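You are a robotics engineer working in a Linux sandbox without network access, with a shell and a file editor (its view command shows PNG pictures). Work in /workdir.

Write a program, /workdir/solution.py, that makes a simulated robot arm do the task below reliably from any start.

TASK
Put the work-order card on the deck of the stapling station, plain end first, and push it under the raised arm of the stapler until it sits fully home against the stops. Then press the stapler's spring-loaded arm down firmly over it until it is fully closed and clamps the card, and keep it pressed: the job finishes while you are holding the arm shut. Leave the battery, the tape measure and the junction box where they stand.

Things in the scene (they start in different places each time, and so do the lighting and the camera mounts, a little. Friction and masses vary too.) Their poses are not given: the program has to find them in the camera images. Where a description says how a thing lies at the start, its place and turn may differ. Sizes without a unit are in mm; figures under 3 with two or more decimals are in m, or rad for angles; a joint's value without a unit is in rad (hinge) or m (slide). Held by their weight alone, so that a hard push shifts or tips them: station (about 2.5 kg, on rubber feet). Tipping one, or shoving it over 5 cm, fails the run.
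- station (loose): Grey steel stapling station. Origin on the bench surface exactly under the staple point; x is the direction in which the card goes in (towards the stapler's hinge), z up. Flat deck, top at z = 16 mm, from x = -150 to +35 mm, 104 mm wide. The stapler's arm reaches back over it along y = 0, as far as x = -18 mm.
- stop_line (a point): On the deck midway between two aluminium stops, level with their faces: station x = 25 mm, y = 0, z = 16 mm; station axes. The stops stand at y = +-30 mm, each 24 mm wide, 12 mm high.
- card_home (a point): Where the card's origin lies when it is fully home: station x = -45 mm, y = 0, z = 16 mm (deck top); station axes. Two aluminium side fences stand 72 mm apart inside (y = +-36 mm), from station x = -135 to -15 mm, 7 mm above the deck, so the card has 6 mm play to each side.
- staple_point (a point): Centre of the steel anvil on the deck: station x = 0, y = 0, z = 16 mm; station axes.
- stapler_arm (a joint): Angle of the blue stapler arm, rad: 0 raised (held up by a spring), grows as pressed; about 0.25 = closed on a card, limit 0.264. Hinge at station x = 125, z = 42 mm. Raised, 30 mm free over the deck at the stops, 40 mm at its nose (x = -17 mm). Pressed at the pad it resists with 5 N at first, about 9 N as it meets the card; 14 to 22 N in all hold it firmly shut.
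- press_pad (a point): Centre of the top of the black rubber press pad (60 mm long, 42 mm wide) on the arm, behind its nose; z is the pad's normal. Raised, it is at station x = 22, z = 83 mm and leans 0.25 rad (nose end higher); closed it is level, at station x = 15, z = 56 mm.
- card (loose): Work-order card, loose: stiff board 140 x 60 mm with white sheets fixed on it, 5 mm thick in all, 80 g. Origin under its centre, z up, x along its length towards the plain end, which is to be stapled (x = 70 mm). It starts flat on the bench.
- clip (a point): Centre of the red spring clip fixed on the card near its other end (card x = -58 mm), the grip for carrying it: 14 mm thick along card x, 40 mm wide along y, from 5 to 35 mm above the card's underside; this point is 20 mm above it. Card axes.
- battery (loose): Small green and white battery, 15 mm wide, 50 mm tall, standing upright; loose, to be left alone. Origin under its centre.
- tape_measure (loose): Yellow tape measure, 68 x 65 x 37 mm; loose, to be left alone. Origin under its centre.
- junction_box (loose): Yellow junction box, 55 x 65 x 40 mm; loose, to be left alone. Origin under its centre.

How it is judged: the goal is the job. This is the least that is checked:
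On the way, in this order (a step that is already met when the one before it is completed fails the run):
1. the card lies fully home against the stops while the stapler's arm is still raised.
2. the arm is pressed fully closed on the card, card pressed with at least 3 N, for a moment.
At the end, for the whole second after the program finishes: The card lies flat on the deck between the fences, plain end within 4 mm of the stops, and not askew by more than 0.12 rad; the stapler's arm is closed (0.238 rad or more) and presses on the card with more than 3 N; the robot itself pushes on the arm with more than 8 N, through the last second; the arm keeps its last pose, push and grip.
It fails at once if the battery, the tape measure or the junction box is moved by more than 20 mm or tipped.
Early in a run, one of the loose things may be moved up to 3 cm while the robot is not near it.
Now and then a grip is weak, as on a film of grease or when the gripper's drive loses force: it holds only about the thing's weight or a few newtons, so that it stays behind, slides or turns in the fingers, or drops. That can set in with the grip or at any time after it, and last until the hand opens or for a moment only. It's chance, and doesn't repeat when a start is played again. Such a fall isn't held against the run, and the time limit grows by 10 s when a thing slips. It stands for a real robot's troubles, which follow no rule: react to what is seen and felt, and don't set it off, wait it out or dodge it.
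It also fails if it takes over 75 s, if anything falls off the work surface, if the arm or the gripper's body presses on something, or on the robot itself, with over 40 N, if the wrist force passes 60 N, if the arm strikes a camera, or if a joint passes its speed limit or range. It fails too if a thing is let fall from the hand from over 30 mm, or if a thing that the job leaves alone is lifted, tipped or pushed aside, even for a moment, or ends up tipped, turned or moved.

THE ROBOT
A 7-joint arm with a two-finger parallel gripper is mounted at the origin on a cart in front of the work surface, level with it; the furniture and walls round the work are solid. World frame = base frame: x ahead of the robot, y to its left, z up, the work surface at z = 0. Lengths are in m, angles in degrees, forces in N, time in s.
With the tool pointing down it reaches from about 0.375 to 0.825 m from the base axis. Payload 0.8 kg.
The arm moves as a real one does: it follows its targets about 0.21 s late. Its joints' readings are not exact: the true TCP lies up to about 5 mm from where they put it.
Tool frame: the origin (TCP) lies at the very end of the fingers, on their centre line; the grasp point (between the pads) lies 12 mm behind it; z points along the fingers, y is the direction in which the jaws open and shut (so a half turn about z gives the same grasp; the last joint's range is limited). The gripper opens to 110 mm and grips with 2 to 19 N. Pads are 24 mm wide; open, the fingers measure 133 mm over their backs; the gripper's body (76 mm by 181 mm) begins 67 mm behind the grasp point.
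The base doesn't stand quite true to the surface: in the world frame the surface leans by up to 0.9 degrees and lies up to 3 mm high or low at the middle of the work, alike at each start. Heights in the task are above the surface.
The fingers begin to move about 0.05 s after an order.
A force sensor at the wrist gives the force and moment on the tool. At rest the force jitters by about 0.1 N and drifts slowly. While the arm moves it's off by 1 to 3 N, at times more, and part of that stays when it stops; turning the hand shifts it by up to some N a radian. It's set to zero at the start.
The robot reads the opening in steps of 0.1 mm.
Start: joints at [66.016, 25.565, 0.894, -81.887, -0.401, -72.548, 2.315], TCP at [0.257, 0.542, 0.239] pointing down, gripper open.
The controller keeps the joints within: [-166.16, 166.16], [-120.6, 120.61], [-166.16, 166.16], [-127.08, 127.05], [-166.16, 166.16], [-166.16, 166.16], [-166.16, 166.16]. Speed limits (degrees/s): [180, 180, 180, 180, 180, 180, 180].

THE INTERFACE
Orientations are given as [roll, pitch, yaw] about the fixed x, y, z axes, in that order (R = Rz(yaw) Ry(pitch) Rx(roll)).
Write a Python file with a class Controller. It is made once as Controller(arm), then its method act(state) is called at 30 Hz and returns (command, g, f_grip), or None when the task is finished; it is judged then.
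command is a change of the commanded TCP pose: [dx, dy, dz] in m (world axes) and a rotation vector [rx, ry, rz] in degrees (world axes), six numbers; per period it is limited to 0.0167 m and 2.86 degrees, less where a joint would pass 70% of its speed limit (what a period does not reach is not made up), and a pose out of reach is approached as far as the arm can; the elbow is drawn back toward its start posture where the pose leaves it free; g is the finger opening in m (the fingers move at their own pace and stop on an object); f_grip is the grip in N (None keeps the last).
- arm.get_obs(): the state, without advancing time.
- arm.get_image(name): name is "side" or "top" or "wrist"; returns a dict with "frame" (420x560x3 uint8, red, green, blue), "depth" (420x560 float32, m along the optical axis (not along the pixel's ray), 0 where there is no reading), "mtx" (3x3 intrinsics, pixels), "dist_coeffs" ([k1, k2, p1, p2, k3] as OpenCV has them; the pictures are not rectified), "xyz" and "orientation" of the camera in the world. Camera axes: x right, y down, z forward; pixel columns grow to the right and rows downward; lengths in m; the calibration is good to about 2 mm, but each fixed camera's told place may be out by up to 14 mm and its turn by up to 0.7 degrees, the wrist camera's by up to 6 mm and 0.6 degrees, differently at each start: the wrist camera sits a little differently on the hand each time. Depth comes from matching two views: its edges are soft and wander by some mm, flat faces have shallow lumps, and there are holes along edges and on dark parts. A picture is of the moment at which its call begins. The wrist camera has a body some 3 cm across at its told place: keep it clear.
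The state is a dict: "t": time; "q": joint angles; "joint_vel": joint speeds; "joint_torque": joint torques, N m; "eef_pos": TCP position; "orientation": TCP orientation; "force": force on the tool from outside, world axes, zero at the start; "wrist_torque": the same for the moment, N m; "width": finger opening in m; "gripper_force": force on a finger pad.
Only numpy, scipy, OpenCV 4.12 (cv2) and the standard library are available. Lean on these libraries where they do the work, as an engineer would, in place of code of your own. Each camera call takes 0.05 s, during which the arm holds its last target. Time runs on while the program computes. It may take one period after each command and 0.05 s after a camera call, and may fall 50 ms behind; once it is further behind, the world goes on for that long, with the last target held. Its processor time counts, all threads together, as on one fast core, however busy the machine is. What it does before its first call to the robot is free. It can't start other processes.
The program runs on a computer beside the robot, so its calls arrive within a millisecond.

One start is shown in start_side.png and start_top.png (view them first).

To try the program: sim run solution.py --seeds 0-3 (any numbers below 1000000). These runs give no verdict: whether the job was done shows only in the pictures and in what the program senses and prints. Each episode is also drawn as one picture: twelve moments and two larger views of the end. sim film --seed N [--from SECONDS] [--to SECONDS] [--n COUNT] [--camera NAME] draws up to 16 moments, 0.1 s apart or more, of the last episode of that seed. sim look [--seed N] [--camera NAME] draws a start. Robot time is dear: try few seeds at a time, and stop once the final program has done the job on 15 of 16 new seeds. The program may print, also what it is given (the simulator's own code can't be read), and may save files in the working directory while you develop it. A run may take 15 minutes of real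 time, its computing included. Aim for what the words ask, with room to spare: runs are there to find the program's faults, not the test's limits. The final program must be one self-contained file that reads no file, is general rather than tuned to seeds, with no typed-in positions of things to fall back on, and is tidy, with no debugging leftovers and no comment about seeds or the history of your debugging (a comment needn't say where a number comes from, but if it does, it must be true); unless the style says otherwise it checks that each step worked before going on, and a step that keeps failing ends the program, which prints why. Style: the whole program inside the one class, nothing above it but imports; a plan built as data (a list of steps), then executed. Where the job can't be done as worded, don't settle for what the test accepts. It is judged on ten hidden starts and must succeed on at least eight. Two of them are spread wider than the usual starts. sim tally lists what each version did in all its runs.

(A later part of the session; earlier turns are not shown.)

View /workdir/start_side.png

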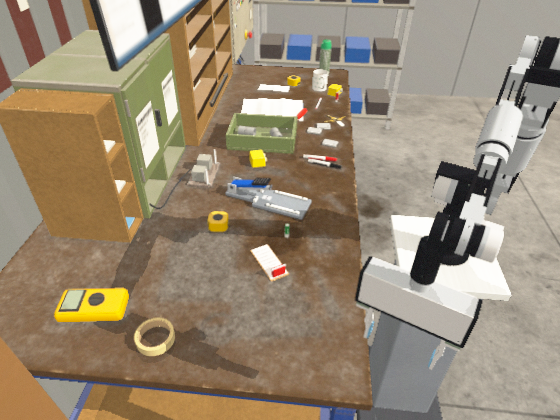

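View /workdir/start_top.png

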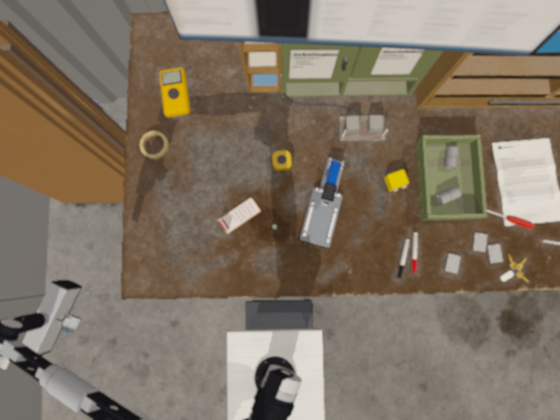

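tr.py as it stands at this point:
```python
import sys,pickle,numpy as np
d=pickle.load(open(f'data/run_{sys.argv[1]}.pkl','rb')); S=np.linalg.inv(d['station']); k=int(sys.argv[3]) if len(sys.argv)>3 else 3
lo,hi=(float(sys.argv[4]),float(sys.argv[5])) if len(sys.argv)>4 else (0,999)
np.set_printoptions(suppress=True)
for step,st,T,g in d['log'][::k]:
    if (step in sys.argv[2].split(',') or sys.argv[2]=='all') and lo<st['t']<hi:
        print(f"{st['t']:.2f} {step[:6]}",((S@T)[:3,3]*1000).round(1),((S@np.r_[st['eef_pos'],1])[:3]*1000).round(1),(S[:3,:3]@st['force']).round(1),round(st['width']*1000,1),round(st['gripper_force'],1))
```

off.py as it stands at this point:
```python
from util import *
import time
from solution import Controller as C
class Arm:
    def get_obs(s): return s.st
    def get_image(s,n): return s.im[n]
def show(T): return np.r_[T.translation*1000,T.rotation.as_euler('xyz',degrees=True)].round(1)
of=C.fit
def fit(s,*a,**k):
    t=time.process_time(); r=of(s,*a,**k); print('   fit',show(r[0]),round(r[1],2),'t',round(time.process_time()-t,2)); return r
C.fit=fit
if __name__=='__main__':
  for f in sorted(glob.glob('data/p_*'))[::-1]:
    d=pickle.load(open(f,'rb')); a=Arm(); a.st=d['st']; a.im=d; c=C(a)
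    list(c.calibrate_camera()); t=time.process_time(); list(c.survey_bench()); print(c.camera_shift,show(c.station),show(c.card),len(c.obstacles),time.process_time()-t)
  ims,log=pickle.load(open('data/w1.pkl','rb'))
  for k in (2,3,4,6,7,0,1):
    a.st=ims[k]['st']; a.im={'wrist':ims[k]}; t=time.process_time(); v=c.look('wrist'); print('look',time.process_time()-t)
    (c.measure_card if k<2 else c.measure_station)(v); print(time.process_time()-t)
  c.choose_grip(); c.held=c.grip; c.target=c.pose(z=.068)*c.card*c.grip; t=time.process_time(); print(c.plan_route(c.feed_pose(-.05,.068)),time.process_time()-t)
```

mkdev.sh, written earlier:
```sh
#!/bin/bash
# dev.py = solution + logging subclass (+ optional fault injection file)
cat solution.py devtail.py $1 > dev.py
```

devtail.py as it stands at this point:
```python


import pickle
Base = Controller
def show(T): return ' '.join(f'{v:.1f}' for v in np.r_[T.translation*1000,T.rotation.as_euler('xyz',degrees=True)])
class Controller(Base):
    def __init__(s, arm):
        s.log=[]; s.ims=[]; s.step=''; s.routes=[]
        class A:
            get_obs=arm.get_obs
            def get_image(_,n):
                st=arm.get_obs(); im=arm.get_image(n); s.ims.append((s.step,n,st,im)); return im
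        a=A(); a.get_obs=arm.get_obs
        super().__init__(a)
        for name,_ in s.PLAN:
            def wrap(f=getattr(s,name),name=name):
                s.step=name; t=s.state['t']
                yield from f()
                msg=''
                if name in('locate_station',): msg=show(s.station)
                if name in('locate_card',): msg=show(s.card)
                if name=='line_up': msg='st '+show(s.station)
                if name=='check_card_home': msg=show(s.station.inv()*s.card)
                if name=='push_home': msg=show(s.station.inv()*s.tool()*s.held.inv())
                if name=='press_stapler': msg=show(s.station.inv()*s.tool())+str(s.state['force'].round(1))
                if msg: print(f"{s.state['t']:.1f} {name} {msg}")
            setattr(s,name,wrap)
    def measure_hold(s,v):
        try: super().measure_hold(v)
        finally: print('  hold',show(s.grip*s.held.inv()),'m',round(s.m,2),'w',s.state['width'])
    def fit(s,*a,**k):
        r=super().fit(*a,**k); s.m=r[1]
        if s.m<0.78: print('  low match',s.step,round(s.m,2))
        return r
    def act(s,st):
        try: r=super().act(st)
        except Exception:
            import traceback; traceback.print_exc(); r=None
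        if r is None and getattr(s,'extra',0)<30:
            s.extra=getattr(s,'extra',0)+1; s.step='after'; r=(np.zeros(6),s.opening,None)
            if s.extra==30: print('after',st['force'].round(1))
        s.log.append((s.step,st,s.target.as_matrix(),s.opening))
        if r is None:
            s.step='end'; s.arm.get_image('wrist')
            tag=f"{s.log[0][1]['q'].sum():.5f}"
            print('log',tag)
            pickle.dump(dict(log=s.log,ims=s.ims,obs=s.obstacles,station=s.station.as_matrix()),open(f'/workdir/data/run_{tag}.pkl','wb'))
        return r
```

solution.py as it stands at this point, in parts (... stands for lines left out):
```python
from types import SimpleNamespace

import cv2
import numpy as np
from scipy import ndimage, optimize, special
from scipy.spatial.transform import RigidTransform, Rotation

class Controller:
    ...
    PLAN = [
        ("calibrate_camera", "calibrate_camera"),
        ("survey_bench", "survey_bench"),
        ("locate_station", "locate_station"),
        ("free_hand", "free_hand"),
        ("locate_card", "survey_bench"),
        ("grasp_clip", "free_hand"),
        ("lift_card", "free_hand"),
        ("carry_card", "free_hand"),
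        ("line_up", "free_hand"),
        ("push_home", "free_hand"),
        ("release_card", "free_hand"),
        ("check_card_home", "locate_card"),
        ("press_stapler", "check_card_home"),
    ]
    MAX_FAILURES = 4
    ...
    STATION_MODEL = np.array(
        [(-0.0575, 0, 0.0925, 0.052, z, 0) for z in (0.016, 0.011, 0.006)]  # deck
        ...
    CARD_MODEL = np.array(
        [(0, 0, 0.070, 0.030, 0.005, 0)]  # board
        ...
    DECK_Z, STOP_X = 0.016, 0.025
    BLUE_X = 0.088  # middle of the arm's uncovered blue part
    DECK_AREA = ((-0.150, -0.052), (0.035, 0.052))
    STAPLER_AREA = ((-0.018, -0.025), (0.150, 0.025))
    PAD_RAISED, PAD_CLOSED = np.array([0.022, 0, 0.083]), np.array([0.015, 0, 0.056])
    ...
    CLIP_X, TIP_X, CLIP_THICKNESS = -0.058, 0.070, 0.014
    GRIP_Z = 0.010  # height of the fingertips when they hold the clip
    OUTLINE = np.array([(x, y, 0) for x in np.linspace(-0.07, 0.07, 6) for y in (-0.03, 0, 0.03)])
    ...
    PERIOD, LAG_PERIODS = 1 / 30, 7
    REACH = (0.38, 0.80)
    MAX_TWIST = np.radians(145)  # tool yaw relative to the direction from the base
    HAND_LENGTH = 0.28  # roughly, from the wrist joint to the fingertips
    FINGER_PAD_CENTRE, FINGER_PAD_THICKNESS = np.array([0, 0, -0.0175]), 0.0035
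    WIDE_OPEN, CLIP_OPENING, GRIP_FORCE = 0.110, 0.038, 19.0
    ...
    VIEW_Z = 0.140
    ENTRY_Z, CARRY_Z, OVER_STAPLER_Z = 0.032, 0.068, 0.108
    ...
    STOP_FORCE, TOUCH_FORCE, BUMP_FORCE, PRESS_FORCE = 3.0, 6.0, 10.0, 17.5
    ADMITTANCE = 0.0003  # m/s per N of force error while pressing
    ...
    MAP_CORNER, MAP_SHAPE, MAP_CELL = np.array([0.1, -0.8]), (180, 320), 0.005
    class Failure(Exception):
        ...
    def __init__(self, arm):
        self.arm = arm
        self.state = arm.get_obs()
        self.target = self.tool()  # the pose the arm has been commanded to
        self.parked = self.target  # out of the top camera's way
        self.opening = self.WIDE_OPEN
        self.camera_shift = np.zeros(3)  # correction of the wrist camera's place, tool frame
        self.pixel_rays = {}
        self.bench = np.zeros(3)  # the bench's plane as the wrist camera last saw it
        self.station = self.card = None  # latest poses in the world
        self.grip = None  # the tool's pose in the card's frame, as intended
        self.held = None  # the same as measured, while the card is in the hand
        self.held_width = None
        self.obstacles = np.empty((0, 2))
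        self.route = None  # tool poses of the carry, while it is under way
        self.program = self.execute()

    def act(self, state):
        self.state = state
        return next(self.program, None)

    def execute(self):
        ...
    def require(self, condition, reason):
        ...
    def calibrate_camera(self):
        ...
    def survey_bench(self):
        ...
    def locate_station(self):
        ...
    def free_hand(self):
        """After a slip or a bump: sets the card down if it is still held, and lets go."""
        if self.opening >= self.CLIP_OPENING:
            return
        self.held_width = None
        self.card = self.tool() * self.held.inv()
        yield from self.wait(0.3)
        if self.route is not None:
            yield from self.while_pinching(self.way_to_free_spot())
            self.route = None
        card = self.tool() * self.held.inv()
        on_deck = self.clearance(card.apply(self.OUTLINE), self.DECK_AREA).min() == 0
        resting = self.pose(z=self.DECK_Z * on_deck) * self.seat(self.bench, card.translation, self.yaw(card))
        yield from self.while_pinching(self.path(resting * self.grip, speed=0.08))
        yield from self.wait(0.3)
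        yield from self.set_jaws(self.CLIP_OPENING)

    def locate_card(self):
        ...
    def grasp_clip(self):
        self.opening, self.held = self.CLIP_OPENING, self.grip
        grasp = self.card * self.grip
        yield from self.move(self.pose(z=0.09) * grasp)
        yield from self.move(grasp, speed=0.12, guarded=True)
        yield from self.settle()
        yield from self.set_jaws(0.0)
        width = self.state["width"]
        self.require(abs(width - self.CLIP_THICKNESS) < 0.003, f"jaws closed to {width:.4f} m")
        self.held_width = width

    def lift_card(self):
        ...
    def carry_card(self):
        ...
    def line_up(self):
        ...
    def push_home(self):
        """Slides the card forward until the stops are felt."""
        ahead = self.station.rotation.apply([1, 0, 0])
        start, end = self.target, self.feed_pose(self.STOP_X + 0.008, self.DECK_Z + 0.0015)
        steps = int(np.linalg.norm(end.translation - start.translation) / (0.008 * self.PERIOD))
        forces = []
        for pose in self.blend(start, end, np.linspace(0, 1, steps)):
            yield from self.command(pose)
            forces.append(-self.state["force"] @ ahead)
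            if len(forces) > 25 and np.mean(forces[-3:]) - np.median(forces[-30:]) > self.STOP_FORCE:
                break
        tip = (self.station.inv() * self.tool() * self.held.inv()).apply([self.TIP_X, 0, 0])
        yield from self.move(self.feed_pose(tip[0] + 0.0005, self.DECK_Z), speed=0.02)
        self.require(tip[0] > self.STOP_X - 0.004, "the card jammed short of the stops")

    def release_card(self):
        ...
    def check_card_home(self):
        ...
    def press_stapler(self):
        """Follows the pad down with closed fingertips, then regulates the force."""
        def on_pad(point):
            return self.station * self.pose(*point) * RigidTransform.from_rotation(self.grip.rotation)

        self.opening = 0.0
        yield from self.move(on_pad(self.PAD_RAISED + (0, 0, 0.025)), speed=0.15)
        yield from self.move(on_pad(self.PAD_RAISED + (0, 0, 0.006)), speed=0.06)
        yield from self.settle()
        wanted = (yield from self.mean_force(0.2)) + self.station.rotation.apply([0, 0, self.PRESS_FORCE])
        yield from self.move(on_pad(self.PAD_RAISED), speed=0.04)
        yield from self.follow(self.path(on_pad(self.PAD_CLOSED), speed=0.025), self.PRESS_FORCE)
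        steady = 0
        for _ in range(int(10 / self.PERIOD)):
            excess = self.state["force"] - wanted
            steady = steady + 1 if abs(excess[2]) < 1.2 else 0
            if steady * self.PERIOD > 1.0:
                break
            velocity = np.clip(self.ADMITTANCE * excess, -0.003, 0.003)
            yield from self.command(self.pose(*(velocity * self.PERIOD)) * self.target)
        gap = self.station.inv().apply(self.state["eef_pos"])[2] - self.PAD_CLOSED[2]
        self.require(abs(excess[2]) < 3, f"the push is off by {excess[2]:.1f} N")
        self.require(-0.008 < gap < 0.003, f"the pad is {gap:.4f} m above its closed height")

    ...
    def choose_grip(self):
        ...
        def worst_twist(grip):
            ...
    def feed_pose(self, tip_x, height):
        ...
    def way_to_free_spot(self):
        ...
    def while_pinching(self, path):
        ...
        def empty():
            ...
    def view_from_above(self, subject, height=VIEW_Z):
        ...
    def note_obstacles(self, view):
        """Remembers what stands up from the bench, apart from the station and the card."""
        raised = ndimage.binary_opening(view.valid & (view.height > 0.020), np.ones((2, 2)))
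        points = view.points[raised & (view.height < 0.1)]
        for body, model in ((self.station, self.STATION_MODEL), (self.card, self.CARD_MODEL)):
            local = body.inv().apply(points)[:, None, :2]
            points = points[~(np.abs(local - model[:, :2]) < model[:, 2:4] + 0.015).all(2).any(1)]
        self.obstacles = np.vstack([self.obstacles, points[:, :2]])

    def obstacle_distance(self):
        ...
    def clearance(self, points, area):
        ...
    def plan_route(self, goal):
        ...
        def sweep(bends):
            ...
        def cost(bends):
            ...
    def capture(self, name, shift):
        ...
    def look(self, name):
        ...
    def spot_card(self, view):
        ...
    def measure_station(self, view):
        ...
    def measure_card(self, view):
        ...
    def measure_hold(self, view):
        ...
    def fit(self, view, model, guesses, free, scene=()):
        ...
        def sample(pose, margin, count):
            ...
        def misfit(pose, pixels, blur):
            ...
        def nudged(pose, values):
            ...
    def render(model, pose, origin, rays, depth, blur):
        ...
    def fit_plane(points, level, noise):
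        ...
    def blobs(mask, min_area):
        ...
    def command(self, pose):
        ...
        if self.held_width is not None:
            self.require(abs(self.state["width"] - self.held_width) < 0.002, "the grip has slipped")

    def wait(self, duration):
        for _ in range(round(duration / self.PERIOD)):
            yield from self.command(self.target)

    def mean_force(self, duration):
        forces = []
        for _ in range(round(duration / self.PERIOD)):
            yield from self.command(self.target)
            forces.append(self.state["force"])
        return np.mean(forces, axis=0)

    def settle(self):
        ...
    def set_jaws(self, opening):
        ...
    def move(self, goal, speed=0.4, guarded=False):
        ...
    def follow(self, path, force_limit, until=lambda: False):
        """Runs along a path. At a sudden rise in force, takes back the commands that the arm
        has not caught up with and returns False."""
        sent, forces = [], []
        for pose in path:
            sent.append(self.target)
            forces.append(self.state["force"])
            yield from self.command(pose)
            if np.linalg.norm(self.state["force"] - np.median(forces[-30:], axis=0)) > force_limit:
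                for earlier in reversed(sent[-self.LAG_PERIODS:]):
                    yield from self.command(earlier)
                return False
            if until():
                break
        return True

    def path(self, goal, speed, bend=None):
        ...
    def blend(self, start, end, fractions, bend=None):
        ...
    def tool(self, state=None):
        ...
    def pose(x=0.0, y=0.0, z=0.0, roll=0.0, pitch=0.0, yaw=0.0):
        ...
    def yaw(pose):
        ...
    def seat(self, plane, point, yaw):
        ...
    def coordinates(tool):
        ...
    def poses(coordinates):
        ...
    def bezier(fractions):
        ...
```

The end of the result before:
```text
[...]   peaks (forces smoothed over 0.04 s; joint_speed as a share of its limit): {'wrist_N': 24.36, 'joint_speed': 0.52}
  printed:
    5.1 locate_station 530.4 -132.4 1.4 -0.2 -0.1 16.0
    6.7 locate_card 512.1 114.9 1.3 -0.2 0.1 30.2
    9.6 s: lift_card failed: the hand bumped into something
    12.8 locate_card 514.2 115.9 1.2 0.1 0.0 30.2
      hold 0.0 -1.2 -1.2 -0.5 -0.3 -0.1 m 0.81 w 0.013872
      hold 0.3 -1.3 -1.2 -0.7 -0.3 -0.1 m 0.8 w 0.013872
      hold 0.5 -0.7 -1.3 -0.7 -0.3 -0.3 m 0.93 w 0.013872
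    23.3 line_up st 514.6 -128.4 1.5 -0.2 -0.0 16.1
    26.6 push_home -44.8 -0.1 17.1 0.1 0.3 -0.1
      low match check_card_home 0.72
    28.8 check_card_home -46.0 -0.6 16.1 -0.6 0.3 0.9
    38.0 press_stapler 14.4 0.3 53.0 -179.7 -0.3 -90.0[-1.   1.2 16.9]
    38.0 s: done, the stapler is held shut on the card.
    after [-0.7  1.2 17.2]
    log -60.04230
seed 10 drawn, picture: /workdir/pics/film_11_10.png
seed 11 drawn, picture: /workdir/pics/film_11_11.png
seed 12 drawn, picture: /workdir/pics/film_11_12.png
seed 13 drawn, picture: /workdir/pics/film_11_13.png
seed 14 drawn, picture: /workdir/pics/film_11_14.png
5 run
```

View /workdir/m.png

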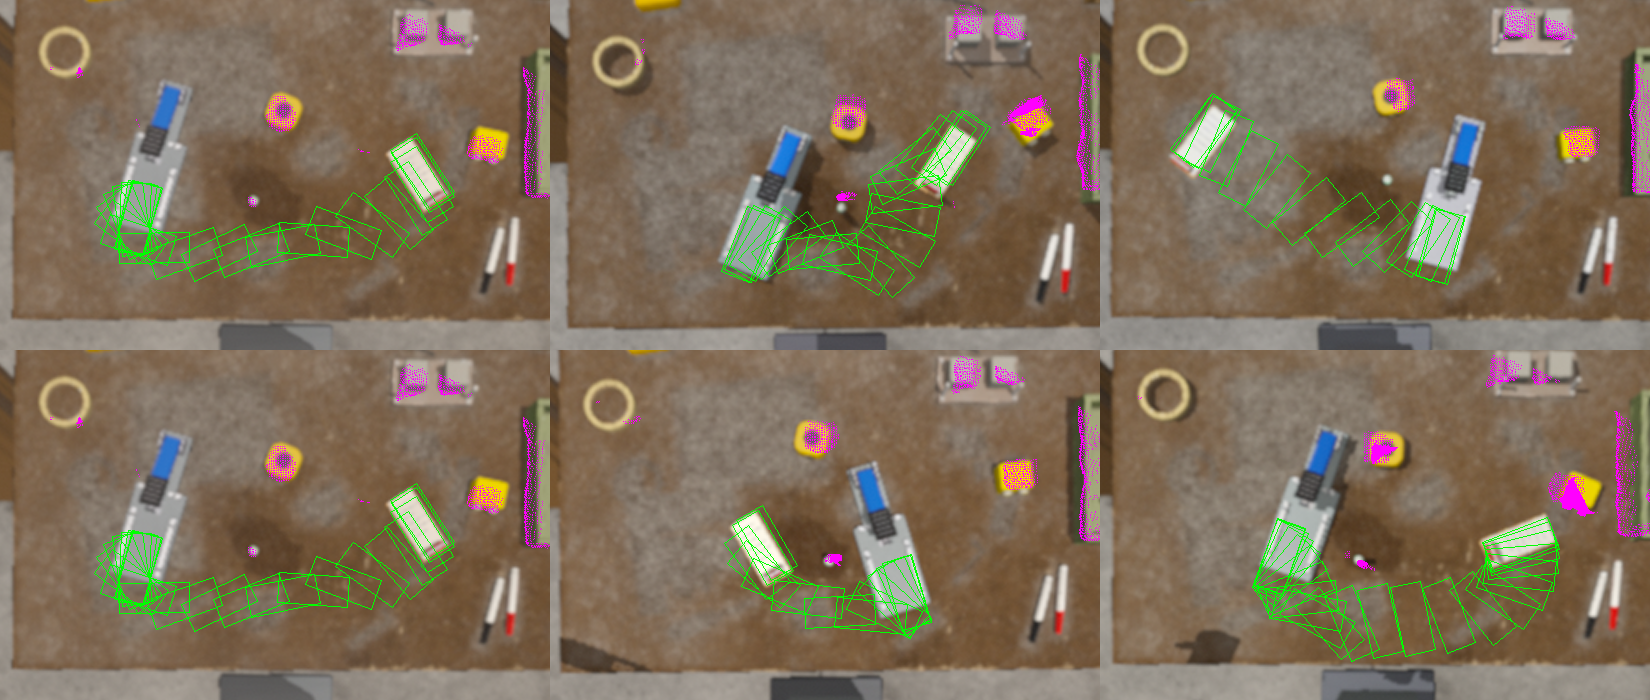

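```bash
cd /workdir; python3 tr.py -60.04469 all 2 7.9 10.3; python3 tr.py -60.04230 all 2 8.4 9.7; echo; python3 tr.py -60.04230 all 6 31.5 38; echo;  python3 tr.py -60.04168 all 3 21.8 24.5
```

```bash
cd /workdir; cat > t3.py <<'E'
from off import *
rows=[];r2=[]
for f in sorted(glob.glob('data/run_*')):
    d=pickle.load(open(f,'rb')); a=Arm(); a.st=d['ims'][0][2]; a.im={'wrist':d['ims'][0][3],'top':d['ims'][1][3]}; c=C(a)
    v=c.look('top'); h=np.where(v.valid,v.height,-1)
    rows.append(cv2.resize(np.vstack([v.rgb[190:260,240:310,::-1],hcol(h[190:260,240:310],-0.01,0.04)]),None,fx=4,fy=4,interpolation=0))
    r2.append([i for i in d['ims'] if i[0]=='check_card_home'][0][3]['frame'][...,::-1])
cv2.imwrite('m.png',np.hstack(rows)); cv2.imwrite('m2.png',np.vstack([np.hstack(r2[:3]),np.hstack(r2[3:6])]))
E
python3 t3.py; ls data
```

View /workdir/m.png

View /workdir/m2.png

```text
7.96 grasp_ [ 154.5 -306.5    6.8] [ 154.5 -306.2   12.8] [-0.7  0.1 -0.4] 37.9 0.0
8.03 grasp_ [ 154.5 -306.5    6.8] [ 154.5 -306.3   10.3] [-0.2 -0.6 -0. ] 37.9 0.0
8.09 grasp_ [ 154.5 -306.5    6.8] [ 154.6 -306.3    9. ] [-0.2 -0.3  0.2] 37.9 0.0
8.16 grasp_ [ 154.5 -306.5    6.8] [ 154.7 -306.2    8.5] [ 0.4 -0.1  0.3] 37.9 0.0
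8.22 grasp_ [ 154.5 -306.5    6.8] [ 154.8 -306.3    8.2] [ 0.3 -0.2  0.3] 37.9 0.0
8.29 grasp_ [ 154.5 -306.5    6.8] [ 154.9 -306.2    8. ] [ 0.2 -0.2  0.3] 37.9 0.0
8.36 grasp_ [ 154.5 -306.5    6.8] [ 154.8 -306.2    7.8] [ 0.1 -0.5  0.3] 37.9 0.0
8.43 grasp_ [ 154.5 -306.5    6.8] [ 154.8 -306.2    7.6] [-0.1 -0.1  0.3] 37.4 0.0
8.49 grasp_ [ 154.5 -306.5    6.8] [ 154.7 -306.2    7.5] [ 0.3 -0.3  0.3] 31.3 0.0
8.56 grasp_ [ 154.5 -306.5    6.8] [ 154.6 -306.2    7.3] [-0.2 -0.5  0. ] 22.6 0.0
8.62 grasp_ [ 154.5 -306.5    6.8] [ 154.5 -306.1    7.2] [ 0.4 -0.2  3.4] 13.9 19.5
8.69 grasp_ [ 154.5 -306.5    6.8] [ 154.6 -306.2    7.1] [-1.4 -0.1  3.8] 13.9 19.0
8.76 grasp_ [ 154.5 -306.5    6.8] [ 154.6 -306.2    7.1] [-2.7  0.1  6.6] 13.9 19.0
8.82 lift_c [ 154.6 -306.5    8. ] [ 154.6 -306.2    7.1] [-3.3  0.5  9.1] 13.9 19.0
8.89 lift_c [ 154.6 -306.5   11.4] [ 154.6 -306.2    7.1] [-4.1  0.4 10.8] 13.9 19.0
8.96 lift_c [ 154.6 -306.5   16.6] [ 154.6 -306.2    7.1] [-2.8 -0.1  5.8] 13.9 19.0
9.03 lift_c [ 154.6 -306.5   16.6] [ 154.5 -306.2    7.2] [-0.  -0.8 -0.9] 13.9 19.0
9.09 lift_c [ 154.6 -306.5   11.4] [ 153.4 -306.1    8.9] [-0.7 -0.4 -0.8] 13.9 19.0
9.16 lift_c [ 154.6 -306.5    8. ] [ 153.5 -306.1   11.6] [ 0.1 -0.7 -0.2] 13.9 19.0
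9.22 lift_c [ 154.5 -306.5    6.8] [ 153.8 -306.2   12.5] [ 0.1 -0.5 -0.1] 13.9 19.0
9.29 free_h [ 154.5 -306.5    6.8] [ 154.4 -306.2   12.4] [ 0.  -0.1 -0.8] 13.9 19.0
9.36 free_h [ 154.5 -306.5    6.8] [ 155.2 -306.1   12.1] [-0.2 -0.1 -0.6] 13.9 19.0
9.43 free_h [ 154.5 -306.5    6.8] [ 155.5 -306.1   11.5] [-0.6  0.  -0.4] 13.9 19.0
9.49 free_h [ 154.5 -306.5    6.8] [ 155.4 -306.1   10.5] [-0.3  0.2 -0.8] 13.9 19.0
9.56 free_h [ 154.6 -306.5    6.8] [ 155.2 -306.2    9.5] [-0.2 -0.3 -0.9] 13.9 19.0
9.62 free_h [ 154.7 -306.4    6.7] [ 155.  -306.2    8.9] [-0.2 -0.2 -0.7] 13.9 19.0
9.69 free_h [ 154.9 -306.3    6.7] [ 154.9 -306.2    8.4] [-0.4 -0.2 -0.3] 13.9 19.0
9.76 free_h [ 155.  -306.2    6.7] [ 154.9 -306.1    8.1] [-0.6  0.  -0.5] 13.9 19.0
9.82 free_h [ 155.2 -306.1    6.7] [ 154.9 -306.5    7.9] [-0.4  0.1 -0.4] 13.9 19.0
9.89 free_h [ 155.2 -306.1    6.7] [ 155.  -306.9    7.7] [-0.8 -0.4 -0.2] 13.9 19.0
9.96 free_h [ 155.2 -306.1    6.7] [ 155.  -307.4    7.5] [-0.5 -0.1  0. ] 13.9 19.0
10.03 free_h [ 155.2 -306.1    6.7] [ 155.1 -307.5    7.5] [-0.6 -0.4 -0.3] 13.9 19.0
10.09 free_h [ 155.2 -306.1    6.7] [ 155.2 -307.4    7.4] [-0.3 -0.2  0.3] 13.9 19.0
10.16 free_h [ 155.2 -306.1    6.7] [ 155.2 -307.3    7.5] [-0.6 -0.2  0. ] 13.9 19.0
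10.22 free_h [ 155.2 -306.1    6.7] [ 155.3 -307.2    7.5] [-0.3 -0.3  0.1] 13.9 19.0
10.29 free_h [ 155.2 -306.1    6.7] [ 155.4 -307.     7.5] [ 0.1 -0.3  0.6] 17.0 0.0
8.46 grasp_ [  6.1 220.1  11. ] [  6.3 220.3  13.3] [-0.2  0.9  0.1] 37.9 0.0
8.53 grasp_ [  6.1 220.1  11. ] [  6.5 220.4  12.7] [0.4 0.7 0. ] 37.9 0.0
8.59 grasp_ [  6.1 220.1  11. ] [  6.5 220.5  12.4] [ 0.3  1.  -0. ] 37.9 0.0
8.66 grasp_ [  6.1 220.1  11. ] [  6.5 220.6  12.1] [0.3 0.7 0.1] 37.9 0.0
8.72 grasp_ [  6.1 220.1  11. ] [  6.6 220.6  12.1] [0.3 1.1 0.1] 37.9 0.0
8.79 grasp_ [  6.1 220.1  11. ] [  6.6 220.6  12. ] [0.1 0.8 0. ] 37.4 0.0
8.86 grasp_ [  6.1 220.1  11. ] [  6.5 220.5  11.9] [-0.   1.   0.3] 31.3 0.0
8.93 grasp_ [  6.1 220.1  11. ] [  6.5 220.5  11.8] [-0.  1. -0.] 22.6 0.0
8.99 grasp_ [  6.1 220.1  11. ] [  6.4 220.4  11.7] [1.1 0.9 0.5] 13.9 19.8
9.06 grasp_ [  6.1 220.1  11. ] [  6.4 220.4  11.7] [-0.9  1.5  3.5] 13.9 19.0
9.12 grasp_ [  6.1 220.1  11. ] [  6.4 220.3  11.7] [-2.1  1.8  6.4] 13.9 19.0
9.19 lift_c [  6.1 220.1  12.2] [  6.4 220.3  11.7] [-3.   2.   8.8] 13.9 19.0
9.26 lift_c [  6.1 220.1  15.6] [  6.4 220.4  11.7] [-3.1  1.9 10.1] 13.9 19.0
9.32 lift_c [  6.1 220.1  20.8] [  6.4 220.3  11.7] [-1.7  2.1  9.5] 13.9 19.0
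9.39 lift_c [  6.1 220.1  20.8] [  6.2 220.4  11.9] [ 0.7  0.9 -0.8] 13.9 19.0
9.46 lift_c [  6.1 220.1  15.6] [  4.7 220.5  13.6] [ 0.3  0.6 -1.3] 13.9 19.0
9.53 lift_c [  6.1 220.1  12.2] [  4.7 220.4  16.1] [ 0.4  1.  -0.9] 13.9 19.0
9.59 lift_c [  6.1 220.1  11. ] [  5.  220.3  16.8] [ 0.2  1.  -1.4] 13.9 19.0
9.66 free_h [  6.1 220.1  11. ] [  6.  220.3  16.7] [ 0.5  0.8 -1. ] 13.9 19.0

31.62 press_ [21.5 -0.  81.1] [22.4  0.2 84.7] [ 0.2  1.3 -0.1] 0.4 0.0
31.82 press_ [20.7 -0.  77.8] [21.9  0.2 82.4] [ 0.7  0.9 -0.1] 0.4 0.0
32.02 press_ [19.5 -0.  73.5] [21.4  0.1 80.3] [-1.5  2.3  5.8] 0.4 2.7
32.23 press_ [18.3 -0.  68.7] [19.9  0.1 76.2] [-1.7  2.   6.3] 0.4 3.0
32.42 press_ [17.1 -0.  64. ] [18.5  0.1 71.5] [-2.3  2.9  7.1] 0.4 3.3
32.62 press_ [16.  -0.  59.9] [17.2  0.1 66.9] [-3.   2.6  7.5] 0.4 3.6
32.83 press_ [15.3 -0.  57.1] [16.2  0.1 62.9] [-2.6  2.5  7.4] 0.4 3.9
33.02 press_ [15.  0. 56.] [15.6  0.2 59.9] [-2.   2.7  8.1] 0.4 4.1
33.23 press_ [14.8  0.1 55.4] [15.3  0.2 58.5] [-2.   2.8  7.9] 0.4 4.2
33.42 press_ [14.7  0.3 54.8] [15.2  0.2 57.9] [-2.6  2.8  8. ] 0.4 4.2
33.62 press_ [14.5  0.4 54.2] [15.1  0.2 57.3] [-2.3  2.1  8. ] 0.4 4.2
33.83 press_ [14.3  0.5 53.7] [15.   0.2 56.8] [-2.1  2.3  8.5] 0.4 4.3
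34.02 press_ [14.2  0.6 53.1] [14.9  0.2 56.3] [-2.1  2.1  8.8] 0.4 4.3
34.23 press_ [14.   0.7 52.6] [14.9  0.2 55.8] [-1.9  2.6  8.5] 0.4 4.3
34.42 press_ [13.8  0.8 52. ] [14.8  0.2 55.3] [-1.7  1.8  8.7] 0.4 4.4
34.62 press_ [13.7  0.8 51.5] [14.7  0.2 54.8] [-1.5  2.1  8.8] 0.4 4.4
34.83 press_ [13.6  0.9 50.9] [14.6  0.2 54.3] [-1.5  1.8  8.5] 0.4 4.4
35.02 press_ [13.5  1.  50.4] [14.5  0.3 53.8] [-1.4  1.8  9. ] 0.4 4.5
35.23 press_ [13.3  1.  49.9] [14.5  0.2 53.4] [-1.4  1.8  8.9] 0.4 4.6
35.42 press_ [13.2  1.1 49.4] [14.5  0.2 53.1] [-2.   2.2 11.6] 0.4 5.8
35.62 press_ [13.   1.2 49.2] [14.5  0.2 53.1] [-3.   2.9 15. ] 0.4 7.5
35.83 press_ [12.7  1.4 49.1] [14.5  0.2 53. ] [-3.6  3.6 17.8] 0.4 8.9
36.02 press_ [12.5  1.6 49.2] [14.5  0.2 53. ] [-3.8  3.9 20.2] 0.4 10.1
36.23 press_ [12.2  1.8 49.4] [14.5  0.2 53. ] [-4.1  4.  22.2] 0.4 11.1
36.42 press_ [11.9  2.  49.7] [14.5  0.2 53. ] [-4.   4.  23.7] 0.4 11.9
36.62 press_ [11.7  2.1 50. ] [14.5  0.3 53. ] [-2.7  3.4 21.3] 0.4 10.6
36.83 press_ [11.5  2.3 50.1] [14.4  0.3 53. ] [-1.9  2.5 19.4] 0.4 9.8
37.02 press_ [11.4  2.4 50.2] [14.4  0.2 53. ] [-1.4  2.2 18.4] 0.4 9.3
37.23 press_ [11.3  2.4 50.2] [14.5  0.2 53.1] [-1.1  2.  17.8] 0.4 9.0
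37.42 press_ [11.2  2.5 50.2] [14.4  0.3 53.1] [-0.9  1.8 17.5] 0.4 8.9
37.62 press_ [11.1  2.6 50.2] [14.4  0.2 53.1] [-0.7  1.3 17.5] 0.4 8.8
37.83 press_ [11.   2.6 50.1] [14.4  0.2 53. ] [-0.6  1.6 17.2] 0.4 8.7

21.82 push_h [-114.2    0.9   30.7] [-116.     1.2   31.5] [ 2.6  0.2 -1.2] 13.9 19.0
21.93 push_h [-113.4    0.9   30.7] [-115.1    1.2   31.5] [ 2.6 -0.  -1.5] 13.9 19.0
22.02 push_h [-112.6    0.9   30.7] [-114.3    1.2   31.5] [ 2.8  0.1 -1.4] 13.9 19.0
22.12 push_h [-111.8    1.    30.7] [-113.5    1.2   31.5] [ 2.7  0.2 -1. ] 13.9 19.0
22.23 push_h [-111.     1.    30.7] [-112.8    1.3   31.5] [ 2.9  0.4 -1.2] 13.9 19.0
22.32 push_h [-110.2    1.    30.7] [-111.9    1.3   31.5] [ 2.7  0.1 -0.8] 13.9 19.0
22.43 push_h [-109.4    1.    30.6] [-111.2    1.3   31.4] [ 2.7  0.4 -1.2] 13.9 19.0
22.52 push_h [-108.6    1.    30.6] [-110.3    1.3   31.4] [ 2.7  0.3 -1.2] 13.9 19.0
22.62 push_h [-107.8    1.    30.6] [-109.5    1.3   31.4] [ 2.6  0.3 -0.7] 13.9 19.0
22.73 push_h [-107.     1.    30.6] [-108.7    1.3   31.4] [ 2.6  0.3 -1. ] 13.9 19.0
22.82 push_h [-106.2    1.    30.6] [-107.9    1.3   31.4] [ 2.6  0.4 -1. ] 13.9 19.0
22.93 push_h [-105.4    1.    30.6] [-107.1    1.3   31.4] [ 2.6  0.2 -1. ] 13.9 19.0
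23.02 push_h [-104.5    1.    30.6] [-106.3    1.3   31.3] [ 2.6  0.3 -1.1] 13.9 19.0
23.12 push_h [-103.7    1.    30.5] [-105.5    1.3   31.3] [ 2.5  0.2 -0.7] 13.9 19.0
23.23 push_h [-102.9    1.    30.5] [-104.7    1.3   31.3] [ 2.7  0.3 -1. ] 13.9 19.0
23.32 push_h [-102.1    1.    30.5] [-104.5    1.3   31.2] [ 1.   0.1 -0.6] 13.9 19.0
23.43 push_h [-101.3    1.    30.5] [-104.5    1.5   30.9] [-0.   0.3 -0.6] 13.9 19.0
23.52 push_h [-101.3    1.    30.3] [-104.3    1.6   30.7] [-1.7  0.3 -0.6] 13.9 19.0
23.62 push_h [-102.5    0.9   29.7] [-104.3    1.5   30.4] [-2.9  0.2  0.2] 13.9 19.0
23.73 push_h [-103.6    0.9   29.1] [-104.3    1.5   30.3] [-2.6 -0.2 -0.3] 13.9 19.0
23.82 releas [-103.9    0.8   28.9] [-104.3    1.6   30.3] [-2.7 -0.5 -0.6] 13.9 19.0
23.93 releas [-103.9    0.8   28.9] [-104.3    2.    30.2] [-3.5 -1.  -0.2] 13.9 19.0
24.02 releas [-103.9    0.8   28.9] [-104.3    2.2   30.2] [-3.8 -1.1 -0.4] 13.9 19.0
24.12 releas [-103.9    0.8   28.9] [-104.3    2.5   30.1] [-3.2 -1.5 -0.6] 13.9 19.0
24.23 releas [-103.9    0.8   28.9] [-103.     3.3   30.4] [ 2.4  0.9 -0.2] 17.0 0.2
24.32 releas [-103.9    0.8   28.9] [-101.8    2.8   30.4] [ 3.2  0.1 -0. ] 29.4 0.0
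24.43 releas [-103.9    0.8   28.9] [-101.5    2.4   30.4] [2.8 0.5 0.1] 36.9 0.0
```

```text
p_78883581.pkl
p_83544080.pkl
run_-60.03791.pkl
run_-60.03852.pkl
run_-60.03986.pkl
run_-60.04168.pkl
run_-60.04230.pkl
run_-60.04469.pkl
w1.pkl
```

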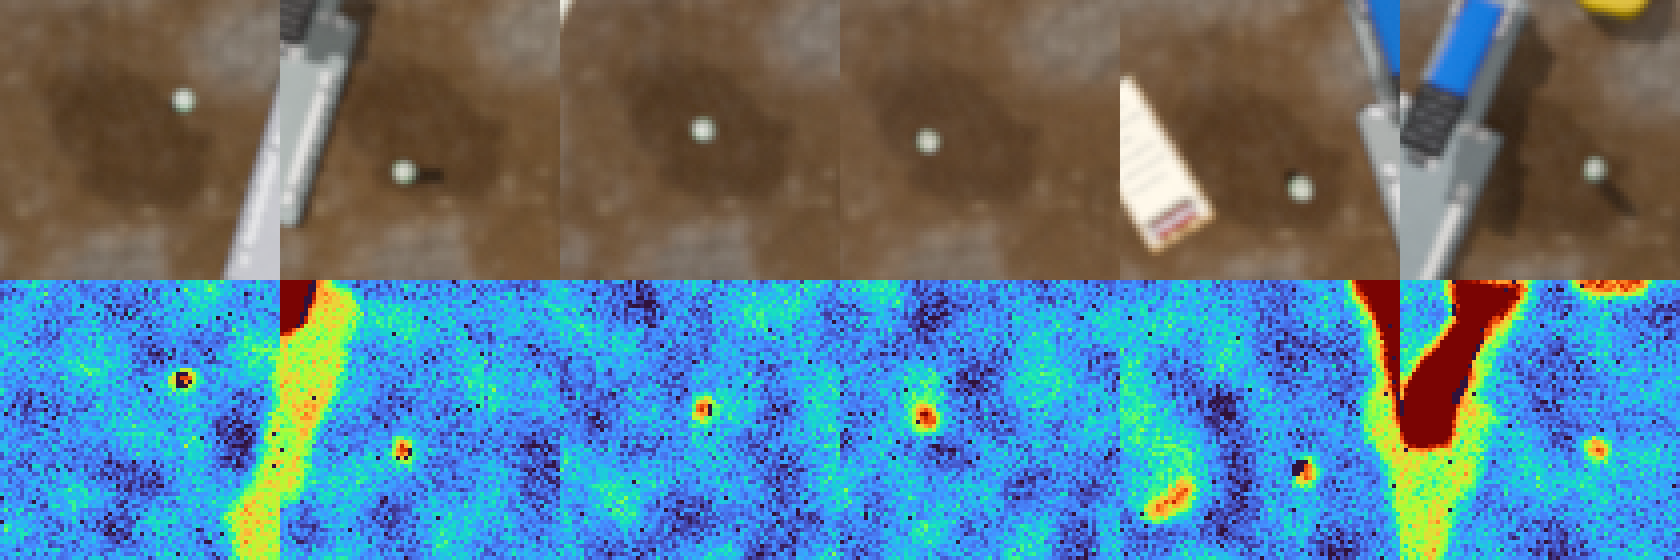

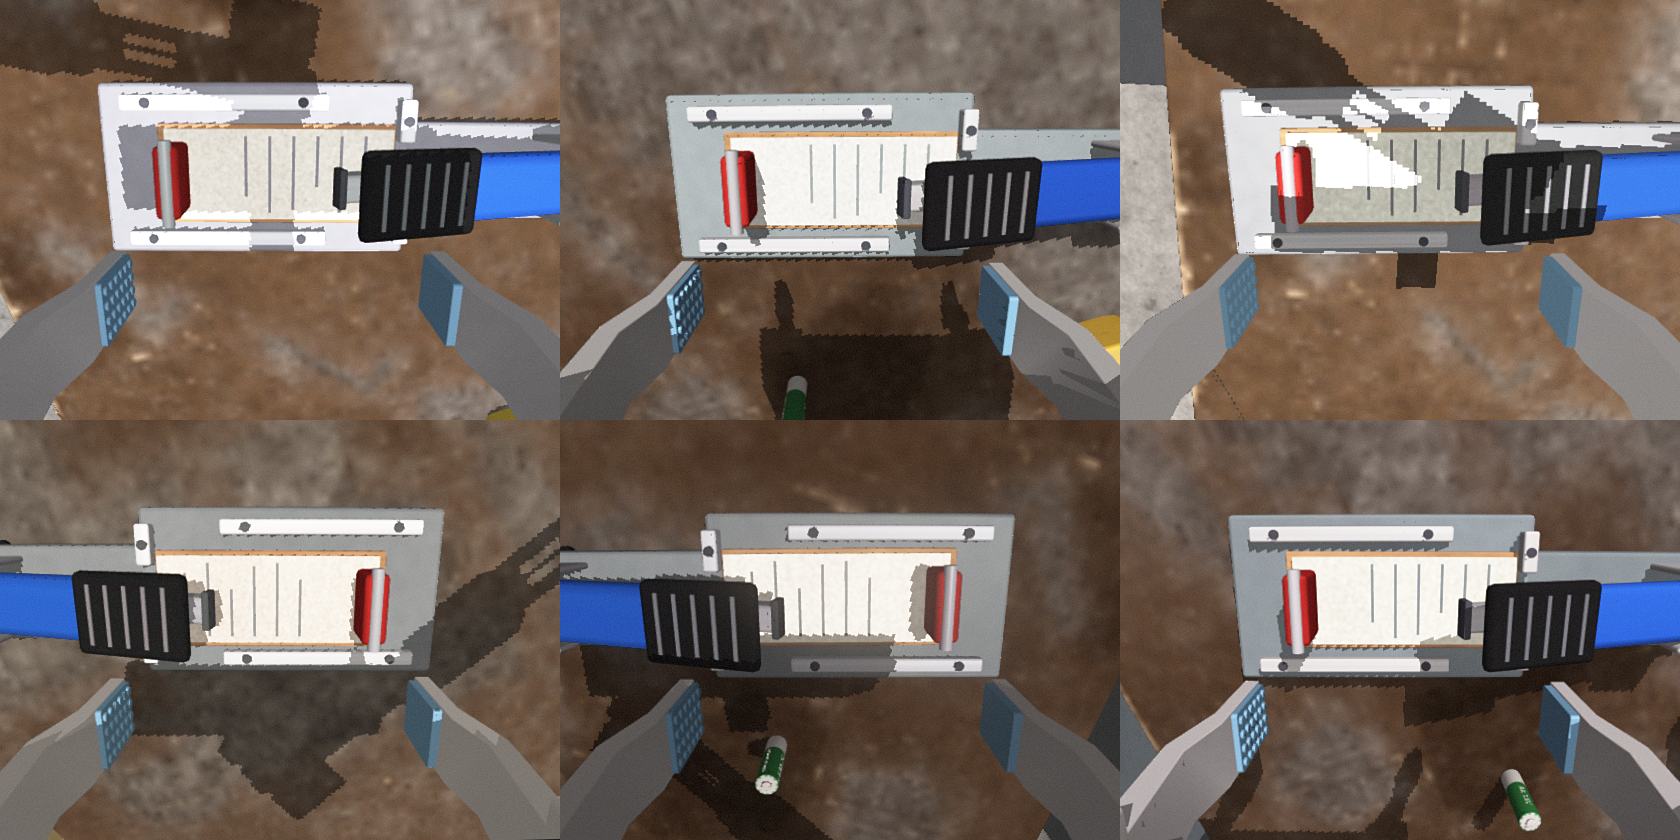

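```bash
cd /workdir; cat > ed.py <<'E'
import re
s=open('solution.py').read()
def rep(a,b):
    global s
    assert s.count(a)==1,(s.count(a),a)
    s=s.replace(a,b)
def body(name,new):
    global s
    m=re.search(r'    def '+name+r'\(.*?(?=\n    def |\n    @|\n    # ---)',s,re.S); assert m,name
    s=s[:m.start()]+new.strip('\n')+'\n'+s[m.end():]
def save(): open('solution.py','w').write(s)
E
python3 - <<'E'
from ed import *
rep('''        raised = ndimage.binary_opening(view.valid & (view.height > 0.020), np.ones((2, 2)))
        points = view.points[raised & (view.height < 0.1)]
''','''        raised = view.valid & (view.height > 0.018) & (view.height < 0.1)
        solid = ndimage.binary_opening(raised | (view.depth == 0), np.ones((2, 2)))
        points = view.points[raised & solid]
''')
rep('''        yield from self.move(grasp, speed=0.12, guarded=True)
        yield from self.settle()
''','''        yield from self.move(self.pose(z=-0.001) * grasp, speed=0.12, guarded=True)
        yield from self.settle()
        # Easing up while the jaws close keeps the arm from bearing down on the card.
        yield from self.command(self.pose(z=0.0025) * self.target)
''')
rep('''        yield from self.move(self.feed_pose(tip[0] + 0.0005, self.DECK_Z), speed=0.02)
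''','''        yield from self.command(self.pose(*(-0.002 * ahead)) * self.target)
''')
rep('''        self.held_width = None
        yield from self.wait(0.3)
        self.card = self.tool() * self.held.inv()
''','''        self.held_width = None
        self.card = self.tool() * self.held.inv()
''')
rep('''        forces = []
        for pose in self.blend(start, end, np.linspace(0, 1, steps)):
            yield from self.command(pose)
            forces.append(-self.state["force"] @ ahead)
            if len(forces) > 25 and np.mean(forces[-3:]) - np.median(forces[-30:]) > self.STOP_FORCE:
                break
''','''        for pose in self.blend(start, end, np.linspace(0, 1, steps)):
            yield from self.command(pose)
            if -self.force_change() @ ahead > self.STOP_FORCE:
                break
''')
rep('''        sent, forces = [], []
''','''        sent = []
''')
rep('''            forces.append(self.state["force"])
            yield from self.command(pose)
            if np.linalg.norm(self.state["force"] - np.median(forces[-30:], axis=0)) > force_limit:
''','''            yield from self.command(pose)
            if np.linalg.norm(self.force_change()) > force_limit:
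''')
body('mean_force','''
    def force_change(self):
        """The wrist force now, less its recent level, which holds the sensor's wandering offset."""
        forces = np.array(self.forces)
        return forces[-2:].mean(0) - np.median(forces, axis=0)
''')
rep('''        self.state = state
        return next''','''        self.state = state
        self.forces.append(state["force"])
        return next''')
rep('''        self.camera_shift = np.zeros(3)  #''','''        self.forces = deque(maxlen=40)  # the latest wrist forces
        self.camera_shift = np.zeros(3)  #''')
rep("from types import","from collections import deque\nfrom types import")
rep('''        wanted = (yield from self.mean_force(0.2)) + self.station.rotation.apply([0, 0, self.PRESS_FORCE])
''','''        unloaded = np.mean(list(self.forces)[-6:], axis=0)
        wanted = unloaded + self.station.rotation.apply([0, 0, self.PRESS_FORCE])
''')
rep('''            velocity = np.clip(self.ADMITTANCE * excess, -0.003, 0.003)
''','''            lead = 3 * (self.forces[-1] - self.forces[-6])  # allows for the arm's lag
            velocity = np.clip(self.ADMITTANCE * (excess + lead), -0.003, 0.003)
''')
save()
d=open('devtail.py').read()
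d=d.replace('''tag=f"{s.log[0][1]['q'].sum():.5f}"''','''tag=f"{s.ims[1][3]['frame'].sum()%100000}"''')
open('devtail.py','w').write(d)
E
cat > inj.py <<'E'

Logged = Controller
class Controller(Logged):
    def act(s,st):
        r=super().act(st)
        if r is None: return r
        if s.step==STEP and not hasattr(s,'t0'): s.t0=st['t']+DELAY
        if hasattr(s,'t0') and st['t']>s.t0 and not hasattr(s,'over'):
            if MODE=='drop':
                if st['t']<s.t0+0.3: return r[0],0.035,r[2]
            if MODE=='weak':
                if r[1]>0.02: s.over=1
                else: return r[0],r[1],2.0
        return r
E
inj(){ (echo "STEP,DELAY,MODE='$1',$2,'$3'"; cat inj.py) > tail2.py; ./mkdev.sh tail2.py; sim run dev.py --seeds $4; }
declare -f inj > fn.sh
inj carry_card 1.5 drop 15; inj carry_card 1.2 weak 16; inj line_up 0.1 drop 17
```

```text
seed 15: ran (37.7 s, 2.52 s of it while the program computed)
  peaks (forces smoothed over 0.04 s; joint_speed as a share of its limit): {'wrist_N': 19.9, 'joint_speed': 0.28}
  printed:
    3.8 locate_station 579.4 154.4 -2.5 -0.3 0.4 -21.2
    5.8 locate_card 530.1 -194.5 -3.1 -0.4 0.8 -21.0
      hold 0.7 0.7 0.3 0.0 -0.1 0.5 m 0.8 w 0.013872
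    11.4 s: carry_card failed: the grip has slipped
    14.0 locate_card 570.6 -30.2 -3.0 -0.2 0.6 -41.5
      hold 0.4 1.7 0.4 -0.1 -0.1 0.1 m 0.8 w 0.013872
      hold 1.0 1.7 0.5 -0.3 -0.1 0.1 m 0.81 w 0.013872
      hold 0.8 1.3 0.3 -0.1 -0.1 0.2 m 0.94 w 0.013872
    23.1 line_up st 578.6 154.7 -2.2 -0.2 0.5 -21.5
    26.1 push_home -44.1 0.4 17.7 0.0 0.2 0.1
      low match check_card_home 0.75
    28.0 check_card_home -45.5 -0.5 16.4 0.3 0.2 -0.5
    35.4 press_stapler 15.0 0.5 56.9 179.8 -0.3 89.8[-3.1  1.2 17.6]
    35.4 s: done, the stapler is held shut on the card.
    after [-2.9  1.5 17.7]
    log 82167
seed 15 drawn, picture: /workdir/pics/film_12_15.png
1 run
seed 16: ran (35.14 s, 2.23 s of it while the program computed)
  peaks (forces smoothed over 0.04 s; joint_speed as a share of its limit): {'wrist_N': 20.22, 'joint_speed': 0.38}
  printed:
    5.3 locate_station 524.4 -138.2 -1.3 -0.0 0.3 -7.6
    7.5 locate_card 577.3 298.4 -1.2 0.2 0.3 39.2
      hold 0.5 -1.8 0.2 -0.5 -0.3 -0.3 m 0.8 w 0.013872
      hold 0.4 -1.9 -0.4 -0.3 0.4 -0.2 m 0.82 w 0.014008
      hold 0.7 -1.5 -0.5 -0.2 0.4 -0.2 m 0.93 w 0.014008
    20.2 line_up st 523.9 -137.6 -0.7 -0.0 0.3 -7.0
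    23.2 push_home -44.7 0.3 17.5 -0.0 0.3 -0.1
      low match check_card_home 0.73
    25.1 check_card_home -46.0 1.3 16.4 -0.3 0.6 0.3
    32.8 press_stapler 15.1 0.3 55.5 -179.7 -0.2 -90.0[-3.4  5.7 17.1]
    32.8 s: done, the stapler is held shut on the card.
    after [-3.3  5.8 17.2]
    log 35162
seed 16 drawn, picture: /workdir/pics/film_13_16.png
1 run
seed 17: ran (42.65 s, 3.25 s of it while the program computed)
  peaks (forces smoothed over 0.04 s; joint_speed as a share of its limit): {'wrist_N': 19.56, 'joint_speed': 0.42}
  printed:
    5.4 locate_station 649.8 105.7 -1.3 0.0 0.3 -6.6
    7.5 locate_card 553.8 -294.3 -2.0 -0.2 0.8 -1.3
      hold 0.5 -2.8 0.3 -0.4 -0.3 -0.3 m 0.8 w 0.014008
      hold -0.0 -2.7 0.3 -0.4 -0.3 -0.2 m 0.81 w 0.014008
    17.5 s: line_up failed: the grip has slipped
    19.9 locate_card 527.3 117.6 15.7 0.5 0.8 -8.4
      hold -0.0 -1.4 -0.4 -0.5 0.2 -0.8 m 0.82 w 0.014008
      hold 0.0 -1.6 -0.4 -0.3 0.2 -0.4 m 0.8 w 0.014008
      hold 0.7 -1.1 -0.5 -0.5 0.1 -0.6 m 0.94 w 0.014008
    27.3 line_up st 649.9 105.4 -1.3 0.1 0.4 -6.9
    30.2 push_home -45.0 0.3 17.6 -0.1 0.2 0.0
      low match check_card_home 0.77
    32.1 check_card_home -46.1 1.5 16.3 -0.1 0.3 0.3
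    40.3 press_stapler 14.9 0.1 55.3 -179.6 0.1 -90.2[-1.2 -0.8 17.5]
    40.3 s: done, the stapler is held shut on the card.
    after [-0.9 -0.9 17.5]
    log 87646
seed 17 drawn, picture: /workdir/pics/film_14_17.png
1 run
```

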